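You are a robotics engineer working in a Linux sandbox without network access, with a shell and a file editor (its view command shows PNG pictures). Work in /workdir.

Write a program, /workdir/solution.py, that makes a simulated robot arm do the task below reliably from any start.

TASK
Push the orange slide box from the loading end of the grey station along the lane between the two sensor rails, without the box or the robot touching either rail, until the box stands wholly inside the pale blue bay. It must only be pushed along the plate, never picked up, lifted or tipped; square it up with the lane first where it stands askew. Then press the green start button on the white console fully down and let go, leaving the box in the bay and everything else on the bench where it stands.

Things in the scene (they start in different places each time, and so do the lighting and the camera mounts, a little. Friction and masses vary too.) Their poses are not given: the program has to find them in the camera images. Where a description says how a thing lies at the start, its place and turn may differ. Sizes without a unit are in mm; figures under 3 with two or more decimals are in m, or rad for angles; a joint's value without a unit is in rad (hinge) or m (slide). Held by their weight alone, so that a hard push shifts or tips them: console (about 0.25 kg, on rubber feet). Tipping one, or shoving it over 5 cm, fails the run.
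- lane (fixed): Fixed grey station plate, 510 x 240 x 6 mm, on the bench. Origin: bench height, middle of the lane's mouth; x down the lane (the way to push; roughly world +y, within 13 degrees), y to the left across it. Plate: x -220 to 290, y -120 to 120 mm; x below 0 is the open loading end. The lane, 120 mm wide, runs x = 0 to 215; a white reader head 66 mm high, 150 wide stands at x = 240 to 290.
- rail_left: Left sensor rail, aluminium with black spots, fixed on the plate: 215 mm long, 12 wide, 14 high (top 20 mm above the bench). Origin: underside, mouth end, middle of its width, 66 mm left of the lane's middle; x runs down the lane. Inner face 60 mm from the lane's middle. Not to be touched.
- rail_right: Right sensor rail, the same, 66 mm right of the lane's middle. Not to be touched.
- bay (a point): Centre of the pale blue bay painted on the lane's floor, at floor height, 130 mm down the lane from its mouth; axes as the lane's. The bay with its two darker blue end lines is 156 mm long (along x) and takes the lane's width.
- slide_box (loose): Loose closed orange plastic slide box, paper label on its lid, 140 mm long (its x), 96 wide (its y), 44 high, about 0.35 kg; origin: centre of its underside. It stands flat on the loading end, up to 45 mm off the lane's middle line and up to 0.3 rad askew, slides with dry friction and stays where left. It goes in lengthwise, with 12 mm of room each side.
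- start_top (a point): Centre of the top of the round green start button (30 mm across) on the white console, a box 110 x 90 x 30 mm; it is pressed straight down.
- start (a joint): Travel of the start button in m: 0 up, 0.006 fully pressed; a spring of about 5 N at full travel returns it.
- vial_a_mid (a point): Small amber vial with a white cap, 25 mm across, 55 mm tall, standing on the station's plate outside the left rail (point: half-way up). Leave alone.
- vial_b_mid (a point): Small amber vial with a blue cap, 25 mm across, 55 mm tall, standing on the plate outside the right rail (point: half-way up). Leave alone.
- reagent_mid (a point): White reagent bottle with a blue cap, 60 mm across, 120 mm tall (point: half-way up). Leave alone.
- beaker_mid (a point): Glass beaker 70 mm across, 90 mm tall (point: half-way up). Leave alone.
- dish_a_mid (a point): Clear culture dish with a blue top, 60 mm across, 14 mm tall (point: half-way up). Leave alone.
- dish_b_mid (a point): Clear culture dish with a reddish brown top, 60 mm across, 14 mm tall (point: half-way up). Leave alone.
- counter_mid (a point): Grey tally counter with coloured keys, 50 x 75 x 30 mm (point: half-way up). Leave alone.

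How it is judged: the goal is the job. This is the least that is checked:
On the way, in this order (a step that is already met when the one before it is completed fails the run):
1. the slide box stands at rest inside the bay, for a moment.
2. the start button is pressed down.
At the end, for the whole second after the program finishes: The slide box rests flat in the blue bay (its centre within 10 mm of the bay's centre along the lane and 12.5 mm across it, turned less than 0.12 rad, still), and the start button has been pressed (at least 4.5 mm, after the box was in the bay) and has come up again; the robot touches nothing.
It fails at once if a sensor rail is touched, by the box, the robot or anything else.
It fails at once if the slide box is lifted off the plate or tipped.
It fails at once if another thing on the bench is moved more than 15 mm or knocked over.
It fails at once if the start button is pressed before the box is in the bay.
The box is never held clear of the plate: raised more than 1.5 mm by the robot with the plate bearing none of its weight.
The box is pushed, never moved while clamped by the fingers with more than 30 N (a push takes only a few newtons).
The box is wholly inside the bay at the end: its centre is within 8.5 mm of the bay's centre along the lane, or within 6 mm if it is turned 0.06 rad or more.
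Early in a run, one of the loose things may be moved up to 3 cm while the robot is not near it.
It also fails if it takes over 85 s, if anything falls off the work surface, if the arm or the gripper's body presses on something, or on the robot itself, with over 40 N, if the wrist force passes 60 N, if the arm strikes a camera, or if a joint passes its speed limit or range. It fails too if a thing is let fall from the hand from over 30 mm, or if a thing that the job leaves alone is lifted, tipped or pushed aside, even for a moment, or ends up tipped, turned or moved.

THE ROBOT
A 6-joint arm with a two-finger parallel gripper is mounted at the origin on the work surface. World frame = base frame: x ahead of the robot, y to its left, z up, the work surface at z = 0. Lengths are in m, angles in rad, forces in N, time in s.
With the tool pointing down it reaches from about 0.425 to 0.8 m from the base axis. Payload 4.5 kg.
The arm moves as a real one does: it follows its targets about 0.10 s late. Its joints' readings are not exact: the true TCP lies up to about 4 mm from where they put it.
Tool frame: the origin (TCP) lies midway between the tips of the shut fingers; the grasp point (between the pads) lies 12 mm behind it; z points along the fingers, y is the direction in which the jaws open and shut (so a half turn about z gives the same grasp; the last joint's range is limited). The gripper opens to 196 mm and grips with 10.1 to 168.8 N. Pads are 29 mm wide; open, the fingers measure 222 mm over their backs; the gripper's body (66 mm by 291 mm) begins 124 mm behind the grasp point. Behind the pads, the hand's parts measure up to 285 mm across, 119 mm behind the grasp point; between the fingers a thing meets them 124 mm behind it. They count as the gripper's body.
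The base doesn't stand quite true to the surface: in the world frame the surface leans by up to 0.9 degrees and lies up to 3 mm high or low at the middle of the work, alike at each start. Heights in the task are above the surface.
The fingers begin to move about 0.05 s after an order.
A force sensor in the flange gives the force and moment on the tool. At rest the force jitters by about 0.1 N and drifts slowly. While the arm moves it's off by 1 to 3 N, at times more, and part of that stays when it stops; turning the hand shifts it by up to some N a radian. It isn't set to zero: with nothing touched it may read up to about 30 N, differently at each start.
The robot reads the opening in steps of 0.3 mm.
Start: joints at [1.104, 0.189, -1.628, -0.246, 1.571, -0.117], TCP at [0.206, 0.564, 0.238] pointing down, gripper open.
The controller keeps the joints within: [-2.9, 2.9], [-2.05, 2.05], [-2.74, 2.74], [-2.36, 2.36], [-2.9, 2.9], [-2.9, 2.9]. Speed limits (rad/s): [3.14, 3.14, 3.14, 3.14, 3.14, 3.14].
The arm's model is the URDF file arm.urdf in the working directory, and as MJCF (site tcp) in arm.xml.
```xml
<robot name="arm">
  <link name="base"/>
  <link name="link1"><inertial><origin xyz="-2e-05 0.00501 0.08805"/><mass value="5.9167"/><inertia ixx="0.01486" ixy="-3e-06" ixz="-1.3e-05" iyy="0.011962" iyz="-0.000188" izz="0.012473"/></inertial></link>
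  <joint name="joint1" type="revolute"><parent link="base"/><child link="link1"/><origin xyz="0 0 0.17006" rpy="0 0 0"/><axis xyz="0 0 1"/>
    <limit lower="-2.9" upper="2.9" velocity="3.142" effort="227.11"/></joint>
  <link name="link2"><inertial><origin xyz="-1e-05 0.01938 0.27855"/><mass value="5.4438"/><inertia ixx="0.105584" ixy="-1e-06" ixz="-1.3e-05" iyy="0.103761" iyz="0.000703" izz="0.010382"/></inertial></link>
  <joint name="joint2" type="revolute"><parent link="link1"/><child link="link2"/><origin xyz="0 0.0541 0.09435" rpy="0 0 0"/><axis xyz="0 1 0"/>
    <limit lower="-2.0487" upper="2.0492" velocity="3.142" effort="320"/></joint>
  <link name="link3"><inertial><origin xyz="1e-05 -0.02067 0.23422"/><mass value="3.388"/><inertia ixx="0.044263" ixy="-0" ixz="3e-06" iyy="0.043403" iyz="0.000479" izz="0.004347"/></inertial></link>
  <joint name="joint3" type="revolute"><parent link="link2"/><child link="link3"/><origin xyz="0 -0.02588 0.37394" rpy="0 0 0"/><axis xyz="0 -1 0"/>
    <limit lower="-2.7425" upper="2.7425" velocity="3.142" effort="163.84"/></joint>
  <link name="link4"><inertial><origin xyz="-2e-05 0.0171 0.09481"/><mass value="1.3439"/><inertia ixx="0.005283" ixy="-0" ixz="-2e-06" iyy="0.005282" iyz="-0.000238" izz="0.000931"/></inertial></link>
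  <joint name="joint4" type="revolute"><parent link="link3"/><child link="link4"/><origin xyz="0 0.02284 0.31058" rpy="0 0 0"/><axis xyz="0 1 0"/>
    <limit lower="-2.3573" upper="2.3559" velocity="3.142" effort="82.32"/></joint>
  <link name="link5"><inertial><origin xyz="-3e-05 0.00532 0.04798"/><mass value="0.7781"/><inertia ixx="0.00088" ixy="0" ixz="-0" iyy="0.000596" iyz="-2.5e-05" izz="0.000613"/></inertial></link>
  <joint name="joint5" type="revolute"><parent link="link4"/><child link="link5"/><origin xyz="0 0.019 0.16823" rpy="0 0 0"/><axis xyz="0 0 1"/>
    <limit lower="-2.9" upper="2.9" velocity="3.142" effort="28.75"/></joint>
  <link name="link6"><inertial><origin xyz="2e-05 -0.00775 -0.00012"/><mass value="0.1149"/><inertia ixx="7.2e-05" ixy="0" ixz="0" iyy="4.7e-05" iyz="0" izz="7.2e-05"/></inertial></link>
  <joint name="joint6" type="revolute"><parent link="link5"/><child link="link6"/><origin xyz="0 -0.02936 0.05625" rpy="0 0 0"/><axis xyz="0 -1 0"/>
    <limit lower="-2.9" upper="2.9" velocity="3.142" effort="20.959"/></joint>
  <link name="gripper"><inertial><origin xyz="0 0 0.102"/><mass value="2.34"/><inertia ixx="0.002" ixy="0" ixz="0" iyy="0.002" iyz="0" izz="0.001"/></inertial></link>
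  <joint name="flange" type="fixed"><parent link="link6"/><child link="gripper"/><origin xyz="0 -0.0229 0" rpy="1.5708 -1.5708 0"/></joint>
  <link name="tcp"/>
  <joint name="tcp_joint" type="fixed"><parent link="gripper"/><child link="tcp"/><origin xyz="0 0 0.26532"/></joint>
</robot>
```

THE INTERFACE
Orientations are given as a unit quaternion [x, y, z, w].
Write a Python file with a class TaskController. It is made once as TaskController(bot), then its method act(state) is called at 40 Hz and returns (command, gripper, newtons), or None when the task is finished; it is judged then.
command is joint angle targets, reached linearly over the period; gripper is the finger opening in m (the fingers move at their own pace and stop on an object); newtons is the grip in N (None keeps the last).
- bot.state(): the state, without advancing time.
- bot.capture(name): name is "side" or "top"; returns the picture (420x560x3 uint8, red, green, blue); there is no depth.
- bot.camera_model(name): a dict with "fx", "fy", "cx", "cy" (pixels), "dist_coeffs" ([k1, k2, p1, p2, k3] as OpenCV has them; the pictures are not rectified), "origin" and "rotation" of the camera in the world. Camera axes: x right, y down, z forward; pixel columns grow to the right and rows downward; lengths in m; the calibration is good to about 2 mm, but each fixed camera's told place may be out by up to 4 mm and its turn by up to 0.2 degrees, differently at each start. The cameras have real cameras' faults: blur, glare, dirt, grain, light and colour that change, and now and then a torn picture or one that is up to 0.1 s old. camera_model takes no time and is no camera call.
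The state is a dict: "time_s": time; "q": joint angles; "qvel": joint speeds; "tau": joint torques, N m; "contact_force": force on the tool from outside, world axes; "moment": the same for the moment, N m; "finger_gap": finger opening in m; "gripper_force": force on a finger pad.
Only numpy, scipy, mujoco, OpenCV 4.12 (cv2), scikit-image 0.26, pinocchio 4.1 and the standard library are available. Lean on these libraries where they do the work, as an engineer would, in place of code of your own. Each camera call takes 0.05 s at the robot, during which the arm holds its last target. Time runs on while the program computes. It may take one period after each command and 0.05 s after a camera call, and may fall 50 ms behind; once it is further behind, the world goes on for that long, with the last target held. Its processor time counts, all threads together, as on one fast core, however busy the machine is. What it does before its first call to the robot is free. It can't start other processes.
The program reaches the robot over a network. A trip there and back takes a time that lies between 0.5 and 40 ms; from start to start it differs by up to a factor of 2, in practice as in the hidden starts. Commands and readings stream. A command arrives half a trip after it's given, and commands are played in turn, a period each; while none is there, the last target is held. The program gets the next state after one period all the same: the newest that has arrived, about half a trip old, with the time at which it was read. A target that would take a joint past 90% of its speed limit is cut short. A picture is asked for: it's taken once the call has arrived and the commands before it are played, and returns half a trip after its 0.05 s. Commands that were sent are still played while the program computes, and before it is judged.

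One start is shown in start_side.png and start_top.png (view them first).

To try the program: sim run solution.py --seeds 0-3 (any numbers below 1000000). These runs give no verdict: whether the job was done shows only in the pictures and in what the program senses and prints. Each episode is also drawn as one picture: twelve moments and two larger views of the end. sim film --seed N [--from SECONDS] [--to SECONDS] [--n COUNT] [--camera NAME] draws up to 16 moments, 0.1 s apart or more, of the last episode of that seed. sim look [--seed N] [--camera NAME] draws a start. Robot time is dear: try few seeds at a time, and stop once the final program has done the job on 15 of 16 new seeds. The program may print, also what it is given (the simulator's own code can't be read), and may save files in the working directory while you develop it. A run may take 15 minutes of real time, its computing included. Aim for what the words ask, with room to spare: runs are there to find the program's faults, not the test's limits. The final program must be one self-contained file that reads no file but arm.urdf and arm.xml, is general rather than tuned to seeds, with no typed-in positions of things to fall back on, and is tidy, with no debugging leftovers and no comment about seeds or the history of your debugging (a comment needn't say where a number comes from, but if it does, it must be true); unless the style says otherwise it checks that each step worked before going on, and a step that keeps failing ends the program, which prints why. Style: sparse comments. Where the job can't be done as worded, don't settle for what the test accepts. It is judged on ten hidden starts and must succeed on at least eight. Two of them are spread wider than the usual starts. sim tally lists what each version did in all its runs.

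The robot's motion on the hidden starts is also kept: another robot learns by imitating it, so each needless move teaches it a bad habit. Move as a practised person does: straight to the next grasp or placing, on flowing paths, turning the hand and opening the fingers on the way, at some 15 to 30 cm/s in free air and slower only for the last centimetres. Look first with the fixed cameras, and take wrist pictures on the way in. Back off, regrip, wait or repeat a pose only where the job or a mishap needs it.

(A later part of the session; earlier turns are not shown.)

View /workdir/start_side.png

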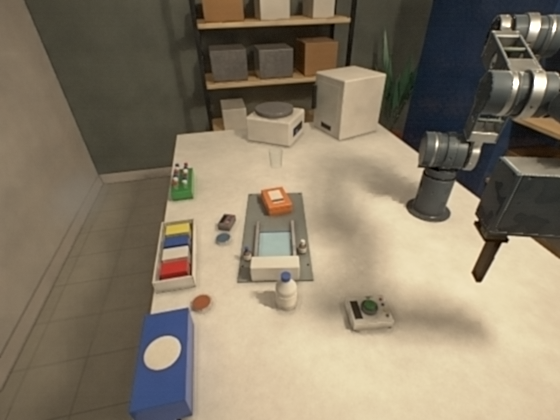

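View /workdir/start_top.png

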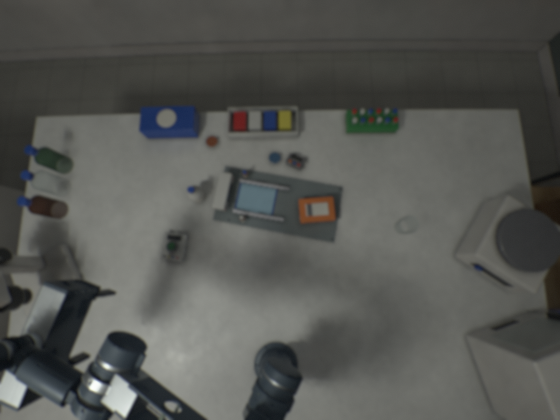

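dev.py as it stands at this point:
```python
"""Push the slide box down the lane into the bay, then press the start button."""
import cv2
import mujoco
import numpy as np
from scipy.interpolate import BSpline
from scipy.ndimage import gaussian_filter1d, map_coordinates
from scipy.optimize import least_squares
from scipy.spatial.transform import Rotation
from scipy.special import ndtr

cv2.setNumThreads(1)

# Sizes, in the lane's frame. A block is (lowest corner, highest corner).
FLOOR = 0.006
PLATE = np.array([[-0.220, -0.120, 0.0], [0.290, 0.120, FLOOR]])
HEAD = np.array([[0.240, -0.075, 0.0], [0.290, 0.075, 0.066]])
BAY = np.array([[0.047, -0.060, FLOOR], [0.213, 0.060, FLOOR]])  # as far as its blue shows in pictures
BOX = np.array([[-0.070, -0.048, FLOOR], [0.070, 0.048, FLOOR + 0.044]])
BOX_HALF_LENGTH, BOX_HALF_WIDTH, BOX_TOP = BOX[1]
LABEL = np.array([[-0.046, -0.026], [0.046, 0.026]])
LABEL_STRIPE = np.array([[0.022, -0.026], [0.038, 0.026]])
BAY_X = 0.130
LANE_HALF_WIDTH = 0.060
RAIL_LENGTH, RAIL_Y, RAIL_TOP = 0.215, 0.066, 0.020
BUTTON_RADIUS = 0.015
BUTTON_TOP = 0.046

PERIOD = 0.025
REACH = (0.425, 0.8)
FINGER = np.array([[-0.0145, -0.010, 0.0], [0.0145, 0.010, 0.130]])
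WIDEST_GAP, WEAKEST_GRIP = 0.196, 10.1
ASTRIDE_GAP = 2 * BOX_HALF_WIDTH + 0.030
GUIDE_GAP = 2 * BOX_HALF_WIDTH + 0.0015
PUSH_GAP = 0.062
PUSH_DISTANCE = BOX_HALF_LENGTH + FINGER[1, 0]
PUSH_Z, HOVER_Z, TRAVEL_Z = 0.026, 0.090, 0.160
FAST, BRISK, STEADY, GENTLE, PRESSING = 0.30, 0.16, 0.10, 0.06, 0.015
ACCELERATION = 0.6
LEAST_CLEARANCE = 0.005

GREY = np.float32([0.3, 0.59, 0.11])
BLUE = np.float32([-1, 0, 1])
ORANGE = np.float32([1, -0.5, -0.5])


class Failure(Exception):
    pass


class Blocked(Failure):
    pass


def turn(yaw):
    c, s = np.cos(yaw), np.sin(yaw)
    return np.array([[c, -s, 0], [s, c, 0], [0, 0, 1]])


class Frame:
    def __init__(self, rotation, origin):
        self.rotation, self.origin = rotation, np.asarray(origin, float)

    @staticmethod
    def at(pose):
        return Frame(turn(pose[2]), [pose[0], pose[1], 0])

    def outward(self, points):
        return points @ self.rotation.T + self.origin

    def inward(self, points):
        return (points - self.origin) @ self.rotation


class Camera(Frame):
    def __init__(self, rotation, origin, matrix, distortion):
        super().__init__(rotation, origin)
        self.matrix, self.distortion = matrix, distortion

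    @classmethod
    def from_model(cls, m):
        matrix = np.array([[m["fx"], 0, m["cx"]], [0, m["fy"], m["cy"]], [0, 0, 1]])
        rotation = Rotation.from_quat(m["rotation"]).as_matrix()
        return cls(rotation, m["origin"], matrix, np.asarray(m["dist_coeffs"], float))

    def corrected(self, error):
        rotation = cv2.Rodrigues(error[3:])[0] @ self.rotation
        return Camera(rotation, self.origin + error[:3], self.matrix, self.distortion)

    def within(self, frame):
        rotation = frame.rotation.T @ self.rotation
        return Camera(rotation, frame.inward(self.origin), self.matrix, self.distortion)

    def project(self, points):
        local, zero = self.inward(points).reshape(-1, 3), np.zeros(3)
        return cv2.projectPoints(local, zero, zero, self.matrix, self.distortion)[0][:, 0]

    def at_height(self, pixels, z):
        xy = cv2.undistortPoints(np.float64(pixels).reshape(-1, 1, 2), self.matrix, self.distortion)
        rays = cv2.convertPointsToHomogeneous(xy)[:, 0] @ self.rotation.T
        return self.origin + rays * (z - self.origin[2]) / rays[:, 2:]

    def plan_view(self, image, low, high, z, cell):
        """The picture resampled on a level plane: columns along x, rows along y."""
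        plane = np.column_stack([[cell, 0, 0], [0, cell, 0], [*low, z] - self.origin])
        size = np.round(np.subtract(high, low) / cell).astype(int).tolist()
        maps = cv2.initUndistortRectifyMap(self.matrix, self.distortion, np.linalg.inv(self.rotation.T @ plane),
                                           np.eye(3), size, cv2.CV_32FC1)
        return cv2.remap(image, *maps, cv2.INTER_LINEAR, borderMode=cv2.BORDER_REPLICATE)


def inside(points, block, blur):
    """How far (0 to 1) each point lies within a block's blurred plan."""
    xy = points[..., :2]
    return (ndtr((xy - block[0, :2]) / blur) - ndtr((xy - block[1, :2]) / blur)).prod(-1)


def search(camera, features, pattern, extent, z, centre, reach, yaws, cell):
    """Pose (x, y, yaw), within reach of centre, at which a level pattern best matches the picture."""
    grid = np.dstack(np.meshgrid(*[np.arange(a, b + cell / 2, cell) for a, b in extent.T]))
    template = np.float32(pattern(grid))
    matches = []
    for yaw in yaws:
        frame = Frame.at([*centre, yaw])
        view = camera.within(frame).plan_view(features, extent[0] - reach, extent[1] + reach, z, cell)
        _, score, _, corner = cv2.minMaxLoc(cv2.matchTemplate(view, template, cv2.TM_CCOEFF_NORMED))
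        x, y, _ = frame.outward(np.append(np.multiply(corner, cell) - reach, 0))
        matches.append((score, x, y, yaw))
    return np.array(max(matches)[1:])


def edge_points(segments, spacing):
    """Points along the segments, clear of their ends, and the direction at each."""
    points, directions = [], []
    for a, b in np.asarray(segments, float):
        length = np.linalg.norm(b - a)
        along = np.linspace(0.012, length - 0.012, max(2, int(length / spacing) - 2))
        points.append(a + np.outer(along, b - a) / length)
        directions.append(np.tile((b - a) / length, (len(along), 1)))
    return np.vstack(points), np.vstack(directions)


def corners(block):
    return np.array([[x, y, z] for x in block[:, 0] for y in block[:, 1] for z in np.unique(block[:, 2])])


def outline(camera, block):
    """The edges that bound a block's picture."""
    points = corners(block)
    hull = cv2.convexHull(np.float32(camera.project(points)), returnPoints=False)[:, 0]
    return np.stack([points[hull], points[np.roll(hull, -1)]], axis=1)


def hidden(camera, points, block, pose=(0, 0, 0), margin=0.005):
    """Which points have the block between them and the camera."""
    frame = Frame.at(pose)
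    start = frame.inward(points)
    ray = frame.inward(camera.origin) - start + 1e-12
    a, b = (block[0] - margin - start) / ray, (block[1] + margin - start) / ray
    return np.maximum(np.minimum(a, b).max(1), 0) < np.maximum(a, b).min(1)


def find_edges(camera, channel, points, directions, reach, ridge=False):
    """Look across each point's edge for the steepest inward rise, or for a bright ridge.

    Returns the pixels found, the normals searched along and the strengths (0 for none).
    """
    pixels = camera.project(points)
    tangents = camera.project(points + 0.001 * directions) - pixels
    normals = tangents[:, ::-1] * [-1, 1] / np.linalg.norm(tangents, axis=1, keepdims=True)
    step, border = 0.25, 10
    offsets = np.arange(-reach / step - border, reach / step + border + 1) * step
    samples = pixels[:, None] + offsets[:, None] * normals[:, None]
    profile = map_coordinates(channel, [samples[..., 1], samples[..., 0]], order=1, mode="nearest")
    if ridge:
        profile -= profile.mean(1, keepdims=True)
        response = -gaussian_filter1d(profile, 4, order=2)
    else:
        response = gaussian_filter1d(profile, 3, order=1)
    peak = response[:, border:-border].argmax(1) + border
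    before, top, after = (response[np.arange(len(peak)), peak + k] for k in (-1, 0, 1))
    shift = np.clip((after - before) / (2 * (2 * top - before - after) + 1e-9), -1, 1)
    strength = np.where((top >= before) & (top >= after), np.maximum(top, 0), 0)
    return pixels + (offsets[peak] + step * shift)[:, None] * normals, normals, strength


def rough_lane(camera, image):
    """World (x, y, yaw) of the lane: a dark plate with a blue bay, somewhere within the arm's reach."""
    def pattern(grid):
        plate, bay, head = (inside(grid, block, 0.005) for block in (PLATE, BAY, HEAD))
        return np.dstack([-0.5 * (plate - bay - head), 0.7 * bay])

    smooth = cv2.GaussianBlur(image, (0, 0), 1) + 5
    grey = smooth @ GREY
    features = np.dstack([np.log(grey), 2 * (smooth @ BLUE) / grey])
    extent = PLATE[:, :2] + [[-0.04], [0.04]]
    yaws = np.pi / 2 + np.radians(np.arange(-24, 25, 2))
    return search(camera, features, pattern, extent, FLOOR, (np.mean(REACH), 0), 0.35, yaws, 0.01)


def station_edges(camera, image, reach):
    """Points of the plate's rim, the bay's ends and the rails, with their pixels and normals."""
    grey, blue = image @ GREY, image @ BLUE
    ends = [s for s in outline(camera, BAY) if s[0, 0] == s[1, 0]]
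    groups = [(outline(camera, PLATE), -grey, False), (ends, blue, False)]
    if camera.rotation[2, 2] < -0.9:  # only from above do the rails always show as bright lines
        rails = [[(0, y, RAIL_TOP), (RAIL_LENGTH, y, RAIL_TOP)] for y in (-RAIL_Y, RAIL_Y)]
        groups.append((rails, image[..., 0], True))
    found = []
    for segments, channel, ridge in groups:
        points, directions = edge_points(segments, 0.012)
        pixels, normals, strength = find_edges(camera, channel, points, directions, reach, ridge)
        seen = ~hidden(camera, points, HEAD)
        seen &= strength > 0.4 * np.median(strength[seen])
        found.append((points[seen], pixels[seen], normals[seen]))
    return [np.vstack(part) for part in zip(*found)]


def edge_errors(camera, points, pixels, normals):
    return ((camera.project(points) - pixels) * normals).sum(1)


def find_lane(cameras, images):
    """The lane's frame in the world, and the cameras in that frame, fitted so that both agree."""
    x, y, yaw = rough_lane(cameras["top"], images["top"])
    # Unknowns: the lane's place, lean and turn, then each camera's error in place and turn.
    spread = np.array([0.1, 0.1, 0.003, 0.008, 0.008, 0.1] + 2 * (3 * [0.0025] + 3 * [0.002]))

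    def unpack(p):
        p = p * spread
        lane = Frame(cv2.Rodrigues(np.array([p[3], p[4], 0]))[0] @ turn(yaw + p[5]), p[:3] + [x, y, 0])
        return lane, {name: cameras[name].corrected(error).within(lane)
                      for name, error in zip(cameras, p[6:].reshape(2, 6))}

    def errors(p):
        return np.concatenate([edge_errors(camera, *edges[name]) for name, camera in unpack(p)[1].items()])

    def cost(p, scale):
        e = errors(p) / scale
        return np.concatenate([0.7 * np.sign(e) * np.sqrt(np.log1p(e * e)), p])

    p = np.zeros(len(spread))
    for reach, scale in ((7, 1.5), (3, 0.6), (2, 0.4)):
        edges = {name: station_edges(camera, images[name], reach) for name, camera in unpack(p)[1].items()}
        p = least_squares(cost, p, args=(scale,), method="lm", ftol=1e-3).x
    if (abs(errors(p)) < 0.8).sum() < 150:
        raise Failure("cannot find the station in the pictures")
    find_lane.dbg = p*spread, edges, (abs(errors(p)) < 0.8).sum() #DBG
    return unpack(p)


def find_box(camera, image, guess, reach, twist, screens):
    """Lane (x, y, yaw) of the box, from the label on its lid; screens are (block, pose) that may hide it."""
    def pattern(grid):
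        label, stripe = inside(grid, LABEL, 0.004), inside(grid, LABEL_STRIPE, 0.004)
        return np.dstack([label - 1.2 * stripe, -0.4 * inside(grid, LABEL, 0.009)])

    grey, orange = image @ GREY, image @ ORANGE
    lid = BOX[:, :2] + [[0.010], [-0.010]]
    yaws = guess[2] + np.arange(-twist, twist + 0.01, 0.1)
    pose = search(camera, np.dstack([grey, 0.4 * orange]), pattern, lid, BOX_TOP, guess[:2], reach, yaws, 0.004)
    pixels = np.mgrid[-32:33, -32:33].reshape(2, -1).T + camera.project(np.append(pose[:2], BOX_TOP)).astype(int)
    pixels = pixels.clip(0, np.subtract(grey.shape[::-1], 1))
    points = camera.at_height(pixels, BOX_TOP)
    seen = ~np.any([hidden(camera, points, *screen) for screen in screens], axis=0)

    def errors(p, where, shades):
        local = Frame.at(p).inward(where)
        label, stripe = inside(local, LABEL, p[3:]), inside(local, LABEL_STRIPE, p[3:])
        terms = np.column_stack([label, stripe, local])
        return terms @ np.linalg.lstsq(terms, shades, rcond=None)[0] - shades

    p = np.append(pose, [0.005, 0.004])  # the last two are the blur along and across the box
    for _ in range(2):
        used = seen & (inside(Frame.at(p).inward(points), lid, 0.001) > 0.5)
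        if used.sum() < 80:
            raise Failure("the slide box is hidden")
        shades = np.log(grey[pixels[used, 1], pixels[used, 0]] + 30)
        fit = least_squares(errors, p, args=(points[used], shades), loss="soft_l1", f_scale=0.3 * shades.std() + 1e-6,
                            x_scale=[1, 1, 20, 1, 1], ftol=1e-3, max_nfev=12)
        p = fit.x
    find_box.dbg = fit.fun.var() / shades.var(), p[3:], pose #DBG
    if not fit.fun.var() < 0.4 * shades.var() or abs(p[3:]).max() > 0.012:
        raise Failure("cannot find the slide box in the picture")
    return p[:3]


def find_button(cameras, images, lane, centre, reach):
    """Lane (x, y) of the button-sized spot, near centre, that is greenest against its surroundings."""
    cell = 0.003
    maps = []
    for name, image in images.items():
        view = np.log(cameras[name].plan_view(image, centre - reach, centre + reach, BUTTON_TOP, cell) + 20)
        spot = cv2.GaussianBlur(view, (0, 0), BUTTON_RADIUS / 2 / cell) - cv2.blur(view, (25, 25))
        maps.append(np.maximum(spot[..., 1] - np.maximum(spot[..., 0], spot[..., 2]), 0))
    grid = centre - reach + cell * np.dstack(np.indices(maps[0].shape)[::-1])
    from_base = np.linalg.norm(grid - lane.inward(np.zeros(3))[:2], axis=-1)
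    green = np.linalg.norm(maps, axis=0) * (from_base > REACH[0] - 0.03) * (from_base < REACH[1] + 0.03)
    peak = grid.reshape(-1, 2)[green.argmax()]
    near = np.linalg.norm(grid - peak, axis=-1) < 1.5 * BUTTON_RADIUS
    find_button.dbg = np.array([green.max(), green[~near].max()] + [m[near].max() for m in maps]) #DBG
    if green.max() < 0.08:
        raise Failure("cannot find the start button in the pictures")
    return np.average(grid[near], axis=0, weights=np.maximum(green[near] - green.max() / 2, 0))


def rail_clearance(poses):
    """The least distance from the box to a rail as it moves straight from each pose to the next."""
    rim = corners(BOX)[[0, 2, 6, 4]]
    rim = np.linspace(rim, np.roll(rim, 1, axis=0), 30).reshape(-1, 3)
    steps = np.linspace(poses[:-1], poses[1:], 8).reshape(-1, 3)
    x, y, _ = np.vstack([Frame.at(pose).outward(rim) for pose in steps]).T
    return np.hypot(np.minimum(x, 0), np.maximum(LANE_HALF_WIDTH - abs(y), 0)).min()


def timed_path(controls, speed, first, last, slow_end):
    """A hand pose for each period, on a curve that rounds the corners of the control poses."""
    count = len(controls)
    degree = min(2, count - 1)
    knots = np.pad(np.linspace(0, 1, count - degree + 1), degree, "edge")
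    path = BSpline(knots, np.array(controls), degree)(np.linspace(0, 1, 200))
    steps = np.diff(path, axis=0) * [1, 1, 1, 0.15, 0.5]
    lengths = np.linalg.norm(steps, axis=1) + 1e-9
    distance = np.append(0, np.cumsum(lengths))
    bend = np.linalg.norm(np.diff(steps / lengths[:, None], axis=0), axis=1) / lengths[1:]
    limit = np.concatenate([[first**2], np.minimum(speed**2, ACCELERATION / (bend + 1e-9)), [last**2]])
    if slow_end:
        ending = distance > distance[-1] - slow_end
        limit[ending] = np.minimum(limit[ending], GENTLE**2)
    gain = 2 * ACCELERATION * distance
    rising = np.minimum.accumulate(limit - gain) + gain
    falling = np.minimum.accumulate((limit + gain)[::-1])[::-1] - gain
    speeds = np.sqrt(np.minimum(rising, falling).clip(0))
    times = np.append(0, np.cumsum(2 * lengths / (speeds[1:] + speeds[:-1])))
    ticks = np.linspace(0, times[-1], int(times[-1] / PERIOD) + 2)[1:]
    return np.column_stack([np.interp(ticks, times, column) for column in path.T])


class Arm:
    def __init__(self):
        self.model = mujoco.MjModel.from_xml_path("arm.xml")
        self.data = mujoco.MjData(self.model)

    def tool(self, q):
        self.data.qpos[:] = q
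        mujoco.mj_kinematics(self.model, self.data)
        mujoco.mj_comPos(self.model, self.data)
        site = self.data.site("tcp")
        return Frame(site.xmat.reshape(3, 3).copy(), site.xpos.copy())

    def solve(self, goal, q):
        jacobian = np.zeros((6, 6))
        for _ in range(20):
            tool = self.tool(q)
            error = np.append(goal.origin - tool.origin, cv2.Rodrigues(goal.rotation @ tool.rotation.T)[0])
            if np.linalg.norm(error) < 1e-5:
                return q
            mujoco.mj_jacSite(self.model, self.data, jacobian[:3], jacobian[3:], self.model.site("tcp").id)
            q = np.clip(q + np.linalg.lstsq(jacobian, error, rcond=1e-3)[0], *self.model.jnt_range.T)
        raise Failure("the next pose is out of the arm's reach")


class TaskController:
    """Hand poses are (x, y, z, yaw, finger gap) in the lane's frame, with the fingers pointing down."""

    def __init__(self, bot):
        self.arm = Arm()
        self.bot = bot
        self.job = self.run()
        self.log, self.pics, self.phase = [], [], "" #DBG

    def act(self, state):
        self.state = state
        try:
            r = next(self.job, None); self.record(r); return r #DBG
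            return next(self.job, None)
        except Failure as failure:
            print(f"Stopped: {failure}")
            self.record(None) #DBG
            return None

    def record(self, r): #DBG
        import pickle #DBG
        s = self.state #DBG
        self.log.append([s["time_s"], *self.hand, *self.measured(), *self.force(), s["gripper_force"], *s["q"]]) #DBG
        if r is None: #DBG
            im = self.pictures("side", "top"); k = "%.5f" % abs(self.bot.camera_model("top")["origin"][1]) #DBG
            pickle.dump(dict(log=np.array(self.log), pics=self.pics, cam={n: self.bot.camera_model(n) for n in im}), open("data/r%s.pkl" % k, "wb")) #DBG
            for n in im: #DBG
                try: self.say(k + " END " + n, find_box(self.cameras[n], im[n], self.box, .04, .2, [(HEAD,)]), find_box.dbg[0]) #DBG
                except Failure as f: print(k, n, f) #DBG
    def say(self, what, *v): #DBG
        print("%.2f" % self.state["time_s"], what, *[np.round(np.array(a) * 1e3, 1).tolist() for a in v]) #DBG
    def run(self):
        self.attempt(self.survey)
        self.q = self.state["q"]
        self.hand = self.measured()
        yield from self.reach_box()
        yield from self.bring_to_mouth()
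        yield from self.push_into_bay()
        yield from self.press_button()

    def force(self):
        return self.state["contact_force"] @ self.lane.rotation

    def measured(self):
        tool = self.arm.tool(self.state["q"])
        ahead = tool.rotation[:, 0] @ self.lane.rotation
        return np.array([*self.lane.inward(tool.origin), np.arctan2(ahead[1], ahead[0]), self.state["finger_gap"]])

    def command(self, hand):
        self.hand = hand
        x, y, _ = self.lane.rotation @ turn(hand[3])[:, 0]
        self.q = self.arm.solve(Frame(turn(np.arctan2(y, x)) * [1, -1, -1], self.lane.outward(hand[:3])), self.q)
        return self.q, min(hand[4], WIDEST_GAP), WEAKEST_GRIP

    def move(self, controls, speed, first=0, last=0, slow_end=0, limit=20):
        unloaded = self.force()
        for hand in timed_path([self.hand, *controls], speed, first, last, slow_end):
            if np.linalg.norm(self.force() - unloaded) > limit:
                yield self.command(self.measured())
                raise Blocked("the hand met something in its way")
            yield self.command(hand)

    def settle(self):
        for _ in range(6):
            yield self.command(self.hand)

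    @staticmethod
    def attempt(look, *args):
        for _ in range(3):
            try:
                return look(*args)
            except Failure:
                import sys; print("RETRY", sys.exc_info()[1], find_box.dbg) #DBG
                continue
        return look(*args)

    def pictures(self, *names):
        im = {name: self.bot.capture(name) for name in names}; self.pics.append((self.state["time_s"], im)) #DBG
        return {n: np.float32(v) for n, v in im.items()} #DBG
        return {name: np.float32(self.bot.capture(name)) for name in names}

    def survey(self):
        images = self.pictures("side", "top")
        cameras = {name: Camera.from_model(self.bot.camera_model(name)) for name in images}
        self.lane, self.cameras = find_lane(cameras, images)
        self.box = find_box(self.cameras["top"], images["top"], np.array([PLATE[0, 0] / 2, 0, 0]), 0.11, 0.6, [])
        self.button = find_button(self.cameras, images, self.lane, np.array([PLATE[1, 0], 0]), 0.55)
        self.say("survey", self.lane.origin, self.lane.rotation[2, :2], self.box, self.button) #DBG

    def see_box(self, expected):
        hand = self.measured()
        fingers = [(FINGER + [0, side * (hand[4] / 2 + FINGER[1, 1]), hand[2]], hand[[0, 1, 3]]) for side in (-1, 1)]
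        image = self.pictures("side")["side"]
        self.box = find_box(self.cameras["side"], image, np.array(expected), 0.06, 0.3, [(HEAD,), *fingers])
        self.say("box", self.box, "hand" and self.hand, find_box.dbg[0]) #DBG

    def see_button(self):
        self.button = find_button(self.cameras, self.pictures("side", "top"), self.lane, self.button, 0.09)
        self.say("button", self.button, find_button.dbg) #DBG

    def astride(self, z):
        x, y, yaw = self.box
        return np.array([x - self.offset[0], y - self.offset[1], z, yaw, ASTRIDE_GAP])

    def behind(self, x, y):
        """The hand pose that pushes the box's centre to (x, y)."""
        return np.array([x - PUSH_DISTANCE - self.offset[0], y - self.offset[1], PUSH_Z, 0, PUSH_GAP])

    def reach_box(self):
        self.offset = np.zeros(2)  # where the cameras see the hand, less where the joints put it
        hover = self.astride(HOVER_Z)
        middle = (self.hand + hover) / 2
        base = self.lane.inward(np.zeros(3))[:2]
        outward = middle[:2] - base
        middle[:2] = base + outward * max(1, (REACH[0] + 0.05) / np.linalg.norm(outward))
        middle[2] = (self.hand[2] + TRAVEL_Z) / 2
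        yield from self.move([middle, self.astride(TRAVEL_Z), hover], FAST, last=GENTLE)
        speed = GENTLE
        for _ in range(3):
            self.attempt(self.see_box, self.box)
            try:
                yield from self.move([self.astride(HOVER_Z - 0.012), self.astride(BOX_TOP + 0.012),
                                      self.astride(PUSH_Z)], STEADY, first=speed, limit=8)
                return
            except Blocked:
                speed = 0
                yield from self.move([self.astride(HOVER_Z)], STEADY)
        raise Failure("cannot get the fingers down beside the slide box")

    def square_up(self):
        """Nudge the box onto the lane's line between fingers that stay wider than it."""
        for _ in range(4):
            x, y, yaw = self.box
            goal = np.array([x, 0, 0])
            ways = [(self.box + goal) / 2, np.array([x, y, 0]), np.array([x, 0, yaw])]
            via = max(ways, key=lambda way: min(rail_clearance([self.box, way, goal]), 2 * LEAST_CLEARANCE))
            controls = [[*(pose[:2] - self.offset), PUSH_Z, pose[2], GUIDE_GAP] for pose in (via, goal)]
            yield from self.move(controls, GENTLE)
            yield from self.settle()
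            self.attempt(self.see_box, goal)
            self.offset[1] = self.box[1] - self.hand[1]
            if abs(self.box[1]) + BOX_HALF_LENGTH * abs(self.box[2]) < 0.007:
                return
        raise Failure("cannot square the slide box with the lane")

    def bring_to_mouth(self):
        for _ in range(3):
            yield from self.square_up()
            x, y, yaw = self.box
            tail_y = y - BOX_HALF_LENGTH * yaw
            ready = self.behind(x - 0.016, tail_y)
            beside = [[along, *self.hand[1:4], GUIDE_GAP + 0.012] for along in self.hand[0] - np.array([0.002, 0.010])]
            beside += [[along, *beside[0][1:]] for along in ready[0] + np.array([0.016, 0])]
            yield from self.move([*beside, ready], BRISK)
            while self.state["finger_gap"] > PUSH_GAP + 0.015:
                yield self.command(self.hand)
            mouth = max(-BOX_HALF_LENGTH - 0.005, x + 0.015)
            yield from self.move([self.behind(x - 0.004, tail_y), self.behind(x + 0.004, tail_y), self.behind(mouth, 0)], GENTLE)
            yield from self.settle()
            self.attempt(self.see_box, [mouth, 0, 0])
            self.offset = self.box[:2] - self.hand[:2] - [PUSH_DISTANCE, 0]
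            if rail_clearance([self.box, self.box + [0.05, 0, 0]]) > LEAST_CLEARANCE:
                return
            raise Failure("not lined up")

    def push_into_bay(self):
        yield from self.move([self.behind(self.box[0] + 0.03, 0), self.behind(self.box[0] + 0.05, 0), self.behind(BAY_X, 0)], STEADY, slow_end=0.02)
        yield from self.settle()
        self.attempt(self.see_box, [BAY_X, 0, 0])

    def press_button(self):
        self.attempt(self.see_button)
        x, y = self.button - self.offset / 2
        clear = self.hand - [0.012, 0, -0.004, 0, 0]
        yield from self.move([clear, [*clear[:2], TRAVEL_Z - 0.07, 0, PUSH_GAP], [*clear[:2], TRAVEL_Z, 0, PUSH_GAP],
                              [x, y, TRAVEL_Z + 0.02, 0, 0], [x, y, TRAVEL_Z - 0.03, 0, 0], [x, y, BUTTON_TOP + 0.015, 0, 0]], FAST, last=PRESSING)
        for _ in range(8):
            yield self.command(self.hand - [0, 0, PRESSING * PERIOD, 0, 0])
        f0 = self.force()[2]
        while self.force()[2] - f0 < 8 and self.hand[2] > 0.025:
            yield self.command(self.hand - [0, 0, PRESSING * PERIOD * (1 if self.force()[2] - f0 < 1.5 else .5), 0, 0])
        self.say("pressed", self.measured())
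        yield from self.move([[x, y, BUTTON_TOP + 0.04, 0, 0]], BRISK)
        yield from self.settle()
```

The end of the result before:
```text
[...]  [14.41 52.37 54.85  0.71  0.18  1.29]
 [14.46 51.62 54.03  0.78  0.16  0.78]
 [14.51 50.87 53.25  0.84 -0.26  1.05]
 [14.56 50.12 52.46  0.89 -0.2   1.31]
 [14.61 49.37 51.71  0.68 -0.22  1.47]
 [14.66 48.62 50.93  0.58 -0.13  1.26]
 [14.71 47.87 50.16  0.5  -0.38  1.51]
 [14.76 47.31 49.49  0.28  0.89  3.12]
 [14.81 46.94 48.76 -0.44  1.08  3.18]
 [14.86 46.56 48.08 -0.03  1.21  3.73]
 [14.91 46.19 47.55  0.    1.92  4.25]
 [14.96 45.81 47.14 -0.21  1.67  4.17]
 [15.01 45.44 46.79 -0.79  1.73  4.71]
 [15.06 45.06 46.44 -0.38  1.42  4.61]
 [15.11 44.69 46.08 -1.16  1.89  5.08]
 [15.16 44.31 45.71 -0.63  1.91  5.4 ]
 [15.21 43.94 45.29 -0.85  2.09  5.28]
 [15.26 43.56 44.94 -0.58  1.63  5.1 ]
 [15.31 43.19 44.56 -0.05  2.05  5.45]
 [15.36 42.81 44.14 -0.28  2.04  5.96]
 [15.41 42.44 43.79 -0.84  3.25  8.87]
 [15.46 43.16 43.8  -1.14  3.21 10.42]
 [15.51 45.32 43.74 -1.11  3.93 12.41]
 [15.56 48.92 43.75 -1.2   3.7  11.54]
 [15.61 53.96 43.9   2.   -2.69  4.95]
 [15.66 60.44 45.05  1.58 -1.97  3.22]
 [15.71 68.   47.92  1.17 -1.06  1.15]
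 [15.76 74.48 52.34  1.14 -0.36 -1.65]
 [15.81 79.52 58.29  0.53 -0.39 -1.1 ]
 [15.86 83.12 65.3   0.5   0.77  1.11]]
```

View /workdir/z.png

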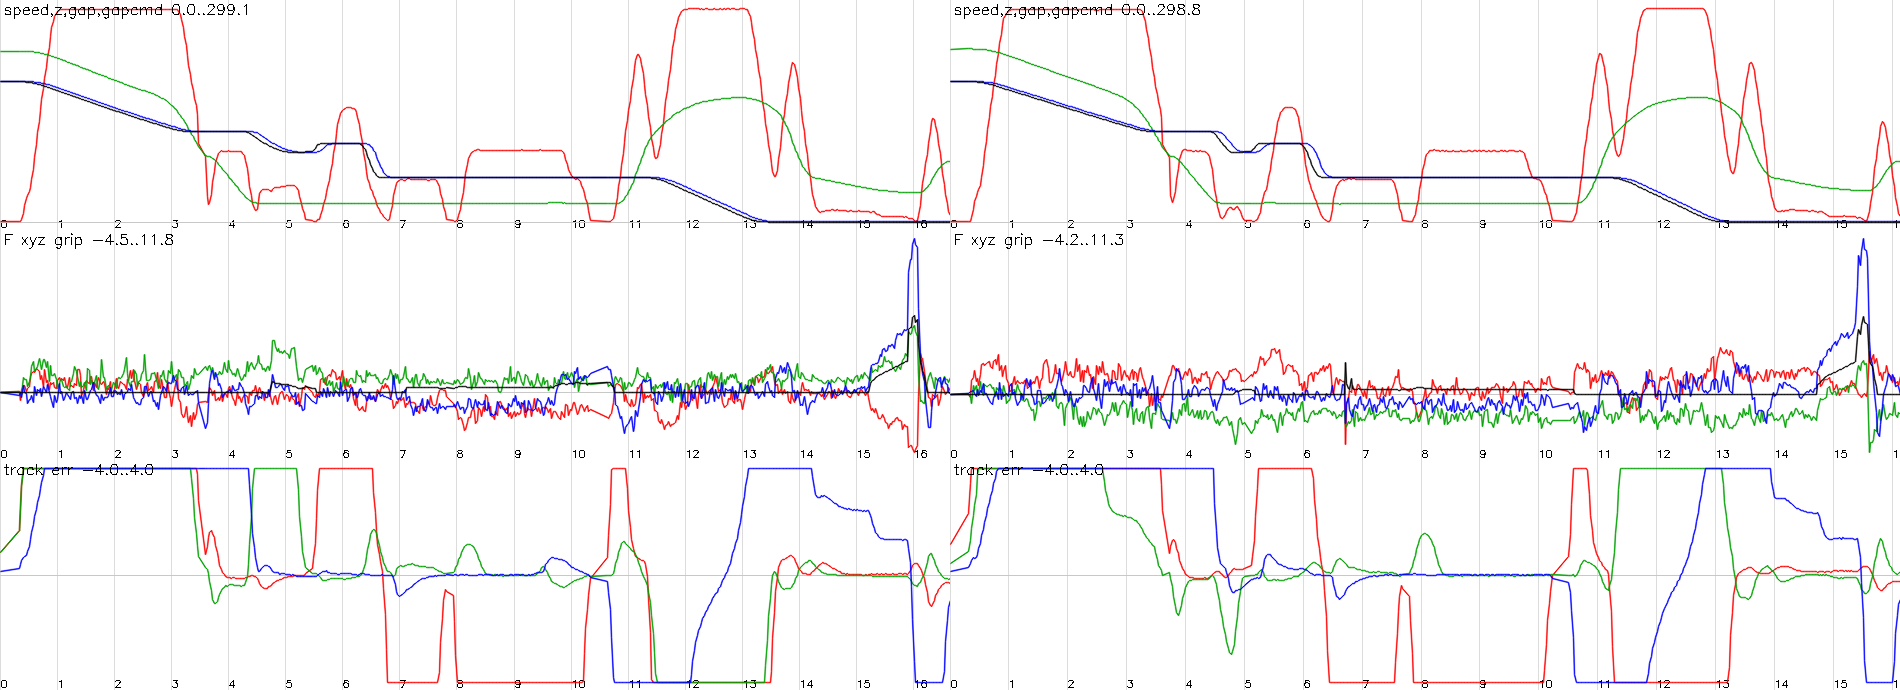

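```bash
cd /workdir; cat > ctl2.py <<'E'
class TaskController:
    """Hand poses are (x, y, z, yaw, finger gap) in the lane's frame, with the fingers pointing down."""

    def __init__(self, bot):
        self.arm = Arm()
        self.bot = bot
        self.images = {}
        self.offset = np.zeros(2)  # where the box is seen, less where the joints' readings put it
        self.job = self.run()

    def act(self, state):
        self.state = state
        try:
            return next(self.job, None)
        except Failure as failure:
            print(f"Stopped: {failure}")
            return None

    def run(self):
        self.look(["side", "top"], self.survey)
        self.q, self.hand = self.state["q"], self.measured()
        yield from self.approach()
        yield from self.descend()
        yield from self.line_up()
        yield from self.push_into_bay()
        yield from self.go_to_button()
        yield from self.press_button()
        along, across, yaw = self.box - [BAY_X, 0, 0]
        print(f"Done: button pressed; box off the bay's centre by {along * 1000:.1f} mm along, "
              f"{across * 1000:.1f} mm across, {yaw:.3f} rad")

    def look(self, names, interpret):
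        for retries in (3, 2, 1, 0):
            self.images.update({name: np.float32(self.bot.capture(name)) for name in names})
            try:
                return interpret()
            except Failure:
                if not retries:
                    raise

    def survey(self):
        cameras = {name: Camera.from_model(self.bot.camera_model(name)) for name in self.images}
        self.lane, self.cameras = find_lane(cameras, self.images)
        loading_end, far_end = np.array([PLATE[0, 0] / 2, 0, 0]), np.array([PLATE[1, 0], 0])
        self.box = find_box(self.cameras["top"], self.images["top"], loading_end, 0.11, 0.6, [(HEAD,)])
        self.button = find_button(self.cameras, self.images, self.lane, far_end, 0.55)

    def see_box(self, expected):
        def locate():
            return find_box(self.cameras["side"], self.images["side"], expected, 0.06, 0.4, [(HEAD,), *fingers])

        x, y, z, yaw, gap = self.measured()
        fingers = [(FINGER + [0, side * (gap / 2 + FINGER[1, 1]), z], (x, y, yaw)) for side in (-1, 1)]
        self.box = self.look(["side"], locate)
        if np.linalg.norm((self.box - expected)[:2]) > 0.01:  # the picture may have been stale or torn
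            self.box = self.look(["side"], locate)

    def see_button(self, names):
        with suppress(Failure):  # if it is hidden now, the last sighting stands and the press checks it
            self.button = self.look(names, lambda: find_button(self.cameras, self.images, self.lane, self.button, 0.09))

    def force(self):
        return self.state["contact_force"] @ self.lane.rotation

    def measured(self):
        tool = self.arm.tool(self.state["q"])
        ahead = tool.rotation[:, 0] @ self.lane.rotation
        return np.array([*self.lane.inward(tool.origin), np.arctan2(ahead[1], ahead[0]), self.state["finger_gap"]])

    def command(self, hand):
        self.hand = hand
        x, y, _ = self.lane.rotation @ turn(hand[3])[:, 0]
        self.q = self.arm.solve(Frame(turn(np.arctan2(y, x)) * [1, -1, -1], self.lane.outward(hand[:3])), self.q)
        return self.q, min(hand[4], WIDEST_GAP), WEAKEST_GRIP

    def move(self, controls, speed, first=0, last=0, slow_end=0, max_force=15):
        unloaded = self.force()
        for hand in timed_path([self.hand, *controls], speed, first, last, slow_end):
            if np.linalg.norm(self.force() - unloaded) > max_force:
                yield self.command(self.measured())
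                raise Blocked("the hand met something in its way")
            yield self.command(hand)

    def settle(self):
        for _ in range(6):
            yield self.command(self.hand)

    def astride(self, box, gap):
        return np.array([*(box[:2] - self.offset), PUSH_Z, box[2], gap])

    def behind(self, x, y):
        """The hand pose that pushes the box's centre to (x, y)."""
        return np.array([x - PUSH_DISTANCE - self.offset[0], y - self.offset[1], PUSH_Z, 0, PUSH_GAP])

    def landing(self, z):
        if is_square(self.box):
            return changed(self.behind(self.box[0] - STAND_OFF, tail_y(self.box)), z=z)
        return changed(self.astride(self.box, ASTRIDE_GAP), z=z)

    def over_button(self, z):
        return np.array([*(self.button - self.offset / 2), z, 0, 0])  # only part of the offset carries this far

    def approach(self):
        above = self.landing(TRAVEL_Z)
        middle = (self.hand + above) / 2
        base = self.lane.inward(np.zeros(3))[:2]
        outward = middle[:2] - base
        middle[:2] = base + outward * max(1, (REACH[0] + 0.05) / np.linalg.norm(outward))
        yield from self.move([middle, above, self.landing(HOVER_Z)], FAST, last=GENTLE)

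    def descend(self):
        for speed in (GENTLE, 0, 0):
            self.see_box(self.box)
            controls = [self.landing(z) for z in (HOVER_Z - 0.012, BOX_TOP + 0.012, PUSH_Z)]
            try:
                yield from self.move(controls, STEADY, first=speed, max_force=8)
                return
            except Blocked:
                yield from self.move([self.landing(HOVER_Z)], STEADY, max_force=np.inf)
        raise Failure("cannot get the fingers down beside the slide box")

    def line_up(self):
        for attempt in range(3):
            if attempt:
                yield from self.step_astride()
            if self.hand[4] > 2 * BOX_HALF_WIDTH:
                yield from self.square_up()
                yield from self.step_behind()
            yield from self.push_to_mouth()
            if rail_clearance([self.box, self.box + [0.03, 0, 0]]) > LEAST_CLEARANCE:
                return
        raise Failure("cannot line the slide box up with the lane's mouth")

    def square_up(self):
        """Nudge the box onto the lane's line between fingers that stay wider than it."""
        for _ in range(4):
            x, y, yaw = self.box
            goal = np.array([x, 0, 0])
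            ways = [(self.box + goal) / 2, np.array([x, y, 0]), np.array([x, 0, yaw])]
            via = max(ways, key=lambda way: min(rail_clearance([self.box, way, goal]), 2 * LEAST_CLEARANCE))
            yield from self.move([self.astride(via, GUIDE_GAP), self.astride(goal, GUIDE_GAP)], GENTLE)
            yield from self.settle()
            self.see_box(goal)
            self.offset[1] = self.box[1] - self.hand[1]
            if is_square(self.box):
                return
        raise Failure("cannot square the slide box with the lane")

    def step_behind(self):
        start, ready = self.hand[0], self.behind(self.box[0] - STAND_OFF, tail_y(self.box))
        stations = (start - 0.002, start - 0.010, ready[0] + STAND_OFF, ready[0])
        yield from self.move([changed(self.hand, x=x, gap=PASSING_GAP) for x in stations] + [ready], BRISK)
        for _ in range(40):
            if self.state["finger_gap"] < PUSH_GAP + 0.015:
                return
            yield self.command(self.hand)
        raise Failure("the fingers do not close behind the slide box")

    def step_astride(self):
        beside = self.astride(self.box * [1, 1, 0], ASTRIDE_GAP)
        clear = self.hand[0] - STAND_OFF
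        controls = [changed(self.hand, x=clear), changed(beside, x=clear), changed(beside, x=clear + 0.01), beside]
        yield from self.move(controls, STEADY)

    def push_to_mouth(self):
        x, y = self.box[0], tail_y(self.box)
        stop = max(-BOX_HALF_LENGTH - 0.010, x + 0.015)
        yield from self.move([self.behind(x - 0.004, y), self.behind(x + 0.004, y), self.behind(stop, 0)], GENTLE)
        yield from self.settle()
        self.see_box([stop, 0, 0])

    def push_into_bay(self):
        self.offset = self.box[:2] - self.hand[:2] - [PUSH_DISTANCE, 0]
        centring = [self.behind(self.box[0] + ahead, 0) for ahead in (0.025, 0.045)]
        for lead_in in (centring, [], []):
            yield from self.move([*lead_in, self.behind(BAY_X, 0)], STEADY, slow_end=0.015)
            yield from self.settle()
            self.see_box([BAY_X, 0, 0])
            self.offset[0] = self.box[0] - self.hand[0] - PUSH_DISTANCE
            if self.box[0] > BAY_X - BAY_ROOM / 2:
                break
        if abs(self.box[0] - BAY_X) > BAY_ROOM or rail_clearance([self.box, self.box]) == 0:
            raise Failure("the slide box does not stand inside the bay")

    def go_to_button(self):
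        self.see_button(["top"])
        clear = self.hand + [-0.012, 0, 0.010, 0, 0]
        up, over = changed(clear, z=TRAVEL_Z), self.over_button(TRAVEL_Z)
        yield from self.move([clear, up, (up + over) / 2, over, self.over_button(PRESS_Z)], FAST, last=FEELING)

    def press_button(self):
        for attempt in range(3):
            if attempt:
                self.see_button(["side", "top"])
                controls = [self.over_button(HOVER_Z - 0.005), self.over_button(PRESS_Z)]
                yield from self.move(controls, STEADY, last=FEELING)
            pressed = yield from self.press_to_stop()
            loaded = self.force()[2]
            yield from self.move([changed(self.hand, z=HOVER_Z)], BRISK, max_force=np.inf)
            if pressed and loaded - self.force()[2] > PRESS_FORCE / 2:
                return
        raise Failure("the start button does not give way under the fingers")

    def press_to_stop(self):
        """Go down to a firm stop; true if a spring gave way before it."""
        heights, loads = [], []
        while self.hand[2] > BUTTON_TOP - 0.022:
            heights.append(self.measured()[2])
            loads.append(self.force()[2])
            extra = np.array(loads) - np.median(loads[:14])
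            if extra[-1] > PRESS_FORCE:
                on_spring = abs(np.array(heights) - heights[-1] - 0.003) < 0.0015
                return on_spring.any() and np.median(extra[on_spring]) > 1
            speed = FEELING / 2 if extra[-4:].mean() > 1.5 else FEELING
            yield self.command(changed(self.hand, z=self.hand[2] - speed * PERIOD))
        return False
E
python3 - <<'E'
s=open('/workdir/dev.py').read()
s=s[:s.index("class TaskController")]
s=''.join(l for l in s.splitlines(True) if '#DBG' not in l)
s=s.replace('import cv2\n','from contextlib import suppress\n\nimport cv2\n',1)
s=s.replace("BAY_X = 0.130","BAY_X, BAY_ROOM = 0.130, 0.008").replace("BUTTON_RADIUS = 0.015\nBUTTON_TOP = 0.046","BUTTON_RADIUS, BUTTON_TOP = 0.015, 0.047")
s=s.replace("GUIDE_GAP = 2 * BOX_HALF_WIDTH + 0.0015","PASSING_GAP = 2 * BOX_HALF_WIDTH + 0.016\nGUIDE_GAP = 2 * BOX_HALF_WIDTH + 0.0012")
s=s.replace("PUSH_Z, HOVER_Z, TRAVEL_Z = 0.026, 0.090, 0.160","STAND_OFF = 0.015\nPUSH_Z, PRESS_Z, HOVER_Z, TRAVEL_Z = 0.026, 0.059, 0.090, 0.160")
s=s.replace("GENTLE, PRESSING = 0.30, 0.16, 0.10, 0.06, 0.015","GENTLE, FEELING = 0.29, 0.16, 0.11, 0.06, 0.02").replace("LEAST_CLEARANCE = 0.005","LEAST_CLEARANCE = 0.005\nPRESS_FORCE = 9")
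s=s.replace('''def timed_path''','''def tail_y(box):
    """Where the box's rear face lies across the lane; a flat push swings the box into line with it."""
    return box[1] - BOX_HALF_LENGTH * np.sin(box[2])


def is_square(box):
    """Whether a push from behind can take out what error is left before the lane's mouth."""
    run_up = np.clip(-box[0] - BOX_HALF_LENGTH - 0.010, 0, 0.04)
    return abs(box[2]) < 0.06 and max(abs(box[1]), abs(tail_y(box))) < 0.004 + 0.12 * run_up


def changed(hand, **values):
    return np.array([values.get(name, old) for name, old in zip(("x", "y", "z", "yaw", "gap"), hand)])


def timed_path''')
s=s.replace("* [1, 1, 1, 0.15, 0.5]","* [1, 1, 1, 0.15, 0.5]  # turning and finger travel count as distance")
open('/workdir/solution.py','w').write(s+open('/workdir/ctl2.py').read())
E
cat > wrap.py <<'E'


import pickle
Base = TaskController
class TaskController(Base):
    log=None
    def say(s, what, *v): print("%.2f" % s.state["time_s"], what, *[np.round(np.array(a,float) * 1e3, 1).tolist() for a in v])
    def look(s, names, f):
        def g():
            s.pics.append((s.state['time_s'],{n:np.uint8(s.images[n]) for n in names}))
            try: return f()
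            except Failure as e: print('RETRY',e); raise
        r=Base.look(s,names,g)
        if r is None: s.say('survey',s.lane.origin,s.box,s.button)
        else: s.say('see',r,s.hand[[0,1,3]])
        return r
    def press_to_stop(s):
        n=len(s.log); r=yield from Base.press_to_stop(s)
        L=np.array(s.log[n:]);z=s.measured()[2];e=L[:,13]-np.median(L[:14,13])
        print('press',r,'z %.1f'%(z*1e3),'F by mm above stop',[round(float(np.median(e[abs(L[:,8]-z-k*.001)<.0006])),1) for k in range(1,9)]); return r
    def act(s, st):
        if s.log is None: s.log,s.pics=[],[]
        r=Base.act(s,st)
        s.log.append([st["time_s"], *s.hand, *s.measured(), *s.force(), st["gripper_force"], *st["q"]])
        if r is None:
            im={n:s.bot.capture(n) for n in('side','top')}; s.pics.append((st['time_s'],im)); k="%.5f" % abs(s.bot.camera_model("top")["origin"][1]);L=np.array(s.log)
            pickle.dump(dict(log=L, pics=s.pics, cam={n: s.bot.camera_model(n) for n in im}), open("data/r%s.pkl" % k, "wb"))
            print('max pad force on box %.1f'%L[L[:,5]>.05,14].max())
            try: s.say(k+" END top", find_box(s.cameras['top'], np.float32(im['top']), s.box, .04, .2, [(HEAD,)]))
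            except Failure as f: print(k,f)
        return r
E
cat solution.py wrap.py > dev.py; sim run dev.py --seeds 2-7
```

```text
seed 2: ran (9.02 s, 0.13 s of it while the program computed)
  peaks (forces smoothed over 0.04 s; joint_speed as a share of its limit): {'wrist_N': 5.44, 'joint_speed': 0.2}
  printed:
    0.00 survey [634.8, -60.5, 1.1] [-115.0, 20.7, -261.1] [467.5, 241.5]
    3.73 see [-116.1, 20.7, -269.4] [-115.0, 20.7, -261.1]
    5.59 see [-118.9, 1.4, -138.3] [-116.1, 0.0, 0.0]
    6.21 see [-121.2, -0.3, -135.4] [-118.9, -1.4, 0.0]
    6.83 see [-123.6, 0.1, -126.1] [-121.2, -1.1, 0.0]
    7.42 see [-126.0, 0.2, -142.7] [-123.6, -1.2, 0.0]
    Stopped: cannot square the slide box with the lane
    max pad force on box 9.8
    0.05304 cannot find the slide box in the picture
seed 3: ran (8.87 s, 0.14 s of it while the program computed)
  peaks (forces smoothed over 0.04 s; joint_speed as a share of its limit): {'wrist_N': 4.04, 'joint_speed': 0.22}
  printed:
    0.00 survey [571.7, -53.3, 2.9] [-126.8, -6.9, -203.9] [525.3, 68.2]
    3.71 see [-127.1, -5.8, -218.0] [-126.8, -6.9, -203.9]
    5.37 see [-126.0, 0.7, -177.3] [-127.1, 0.0, 0.0]
    6.03 see [-126.1, 0.7, -169.5] [-126.0, -0.7, 0.0]
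    6.68 see [-127.2, -0.7, -149.1] [-126.1, -1.5, 0.0]
    7.31 see [-127.4, -0.4, -158.3] [-127.2, -0.7, 0.0]
    Stopped: cannot square the slide box with the lane
    max pad force on box 9.8
    0.05644 cannot find the slide box in the picture
seed 4: ran (8.3 s, 0.14 s of it while the program computed)
  peaks (forces smoothed over 0.04 s; joint_speed as a share of its limit): {'wrist_N': 4.7, 'joint_speed': 0.2}
  printed:
    0.00 survey [608.0, -2.9, 0.1] [-113.4, -10.2, -194.8] [459.7, 243.7]
    3.55 see [-113.7, -10.5, -173.2] [-113.4, -10.2, -194.8]
    5.13 see [-114.7, 4.3, -80.5] [-113.7, 0.0, 0.0]
    5.67 see [-116.7, 0.1, -78.9] [-114.7, -4.3, 0.0]
    6.18 see [-119.1, -0.7, -95.2] [-116.7, -4.4, 0.0]
    6.72 see [-120.6, -0.1, -97.0] [-119.1, -3.7, 0.0]
    Stopped: cannot square the slide box with the lane
    max pad force on box 9.9
    0.05404 cannot find the slide box in the picture
seed 5: ran (9.13 s, 0.14 s of it while the program computed)
  peaks (forces smoothed over 0.04 s; joint_speed as a share of its limit): {'wrist_N': 3.26, 'joint_speed': 0.2}
  printed:
    0.00 survey [629.8, -108.8, -4.5] [-128.2, -10.4, -266.9] [503.8, 92.9]
    3.97 see [-133.2, -10.1, -253.3] [-128.2, -10.4, -266.9]
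    5.75 see [-131.6, -0.1, -137.2] [-133.2, 0.0, 0.0]
    6.36 see [-131.0, -0.2, -144.3] [-131.6, 0.1, 0.0]
    6.99 see [-130.3, -0.1, -142.7] [-131.0, 0.3, 0.0]
    7.59 see [-129.5, -0.1, -146.6] [-130.3, 0.4, 0.0]
    Stopped: cannot square the slide box with the lane
    max pad force on box 9.6
    7.59 0.04540 END top [-86.1, -1.6, 1233.9]
seed 6: ran (15.9 s, 0.14 s of it while the program computed)
  peaks (forces smoothed over 0.04 s; joint_speed as a share of its limit): {'wrist_N': 16.62, 'joint_speed': 0.22}
  printed:
    0.00 survey [627.7, 10.7, 0.2] [-105.0, 12.8, -106.4] [446.0, 207.3]
    3.53 see [-106.1, 13.5, -102.2] [-105.0, 12.8, -106.4]
    5.03 see [-105.9, 2.6, -59.5] [-106.1, 0.0, 0.0]
    7.37 see [-75.7, 1.0, -6.1] [-164.5, -2.6, 0.0]
    9.76 see [130.8, 0.7, 10.3] [41.2, -3.5, 0.0]
    9.76 see [445.3, 206.7] [41.2, -3.5, 0.0]
    press True z 43.7 F by mm above stop [5.0, 4.3, 3.5, 3.0, 2.4, 1.3, 0.2, 0.1]
    Done: button pressed; box off the bay's centre by 0.8 mm along, 0.7 mm across, 0.010 rad
    max pad force on box 9.9
    14.40 0.04125 END top [129.9, 0.4, 7.1]
seed 7: ran (7.02 s, 0.13 s of it while the program computed)
  peaks (forces smoothed over 0.04 s; joint_speed as a share of its limit): {'wrist_N': 2.17, 'joint_speed': 0.26}
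  printed:
    0.00 survey [554.1, 52.7, -0.1] [-121.9, 33.0, 202.9] [415.4, 118.2]
    3.27 see [-124.3, 32.5, 227.3] [-121.9, 33.0, 202.9]
    RETRY cannot find the slide box in the picture
    RETRY cannot find the slide box in the picture
    RETRY cannot find the slide box in the picture
    RETRY cannot find the slide box in the picture
    Stopped: cannot find the slide box in the picture
    max pad force on box 3.5
    0.04501 cannot find the slide box in the picture
seed 2 drawn, picture: /workdir/pics/film_30_2.png
seed 3 drawn, picture: /workdir/pics/film_30_3.png
seed 4 drawn, picture: /workdir/pics/film_30_4.png
seed 5 drawn, picture: /workdir/pics/film_30_5.png
seed 6 drawn, picture: /workdir/pics/film_30_6.png
seed 7 drawn, picture: /workdir/pics/film_30_7.png
6 run
```

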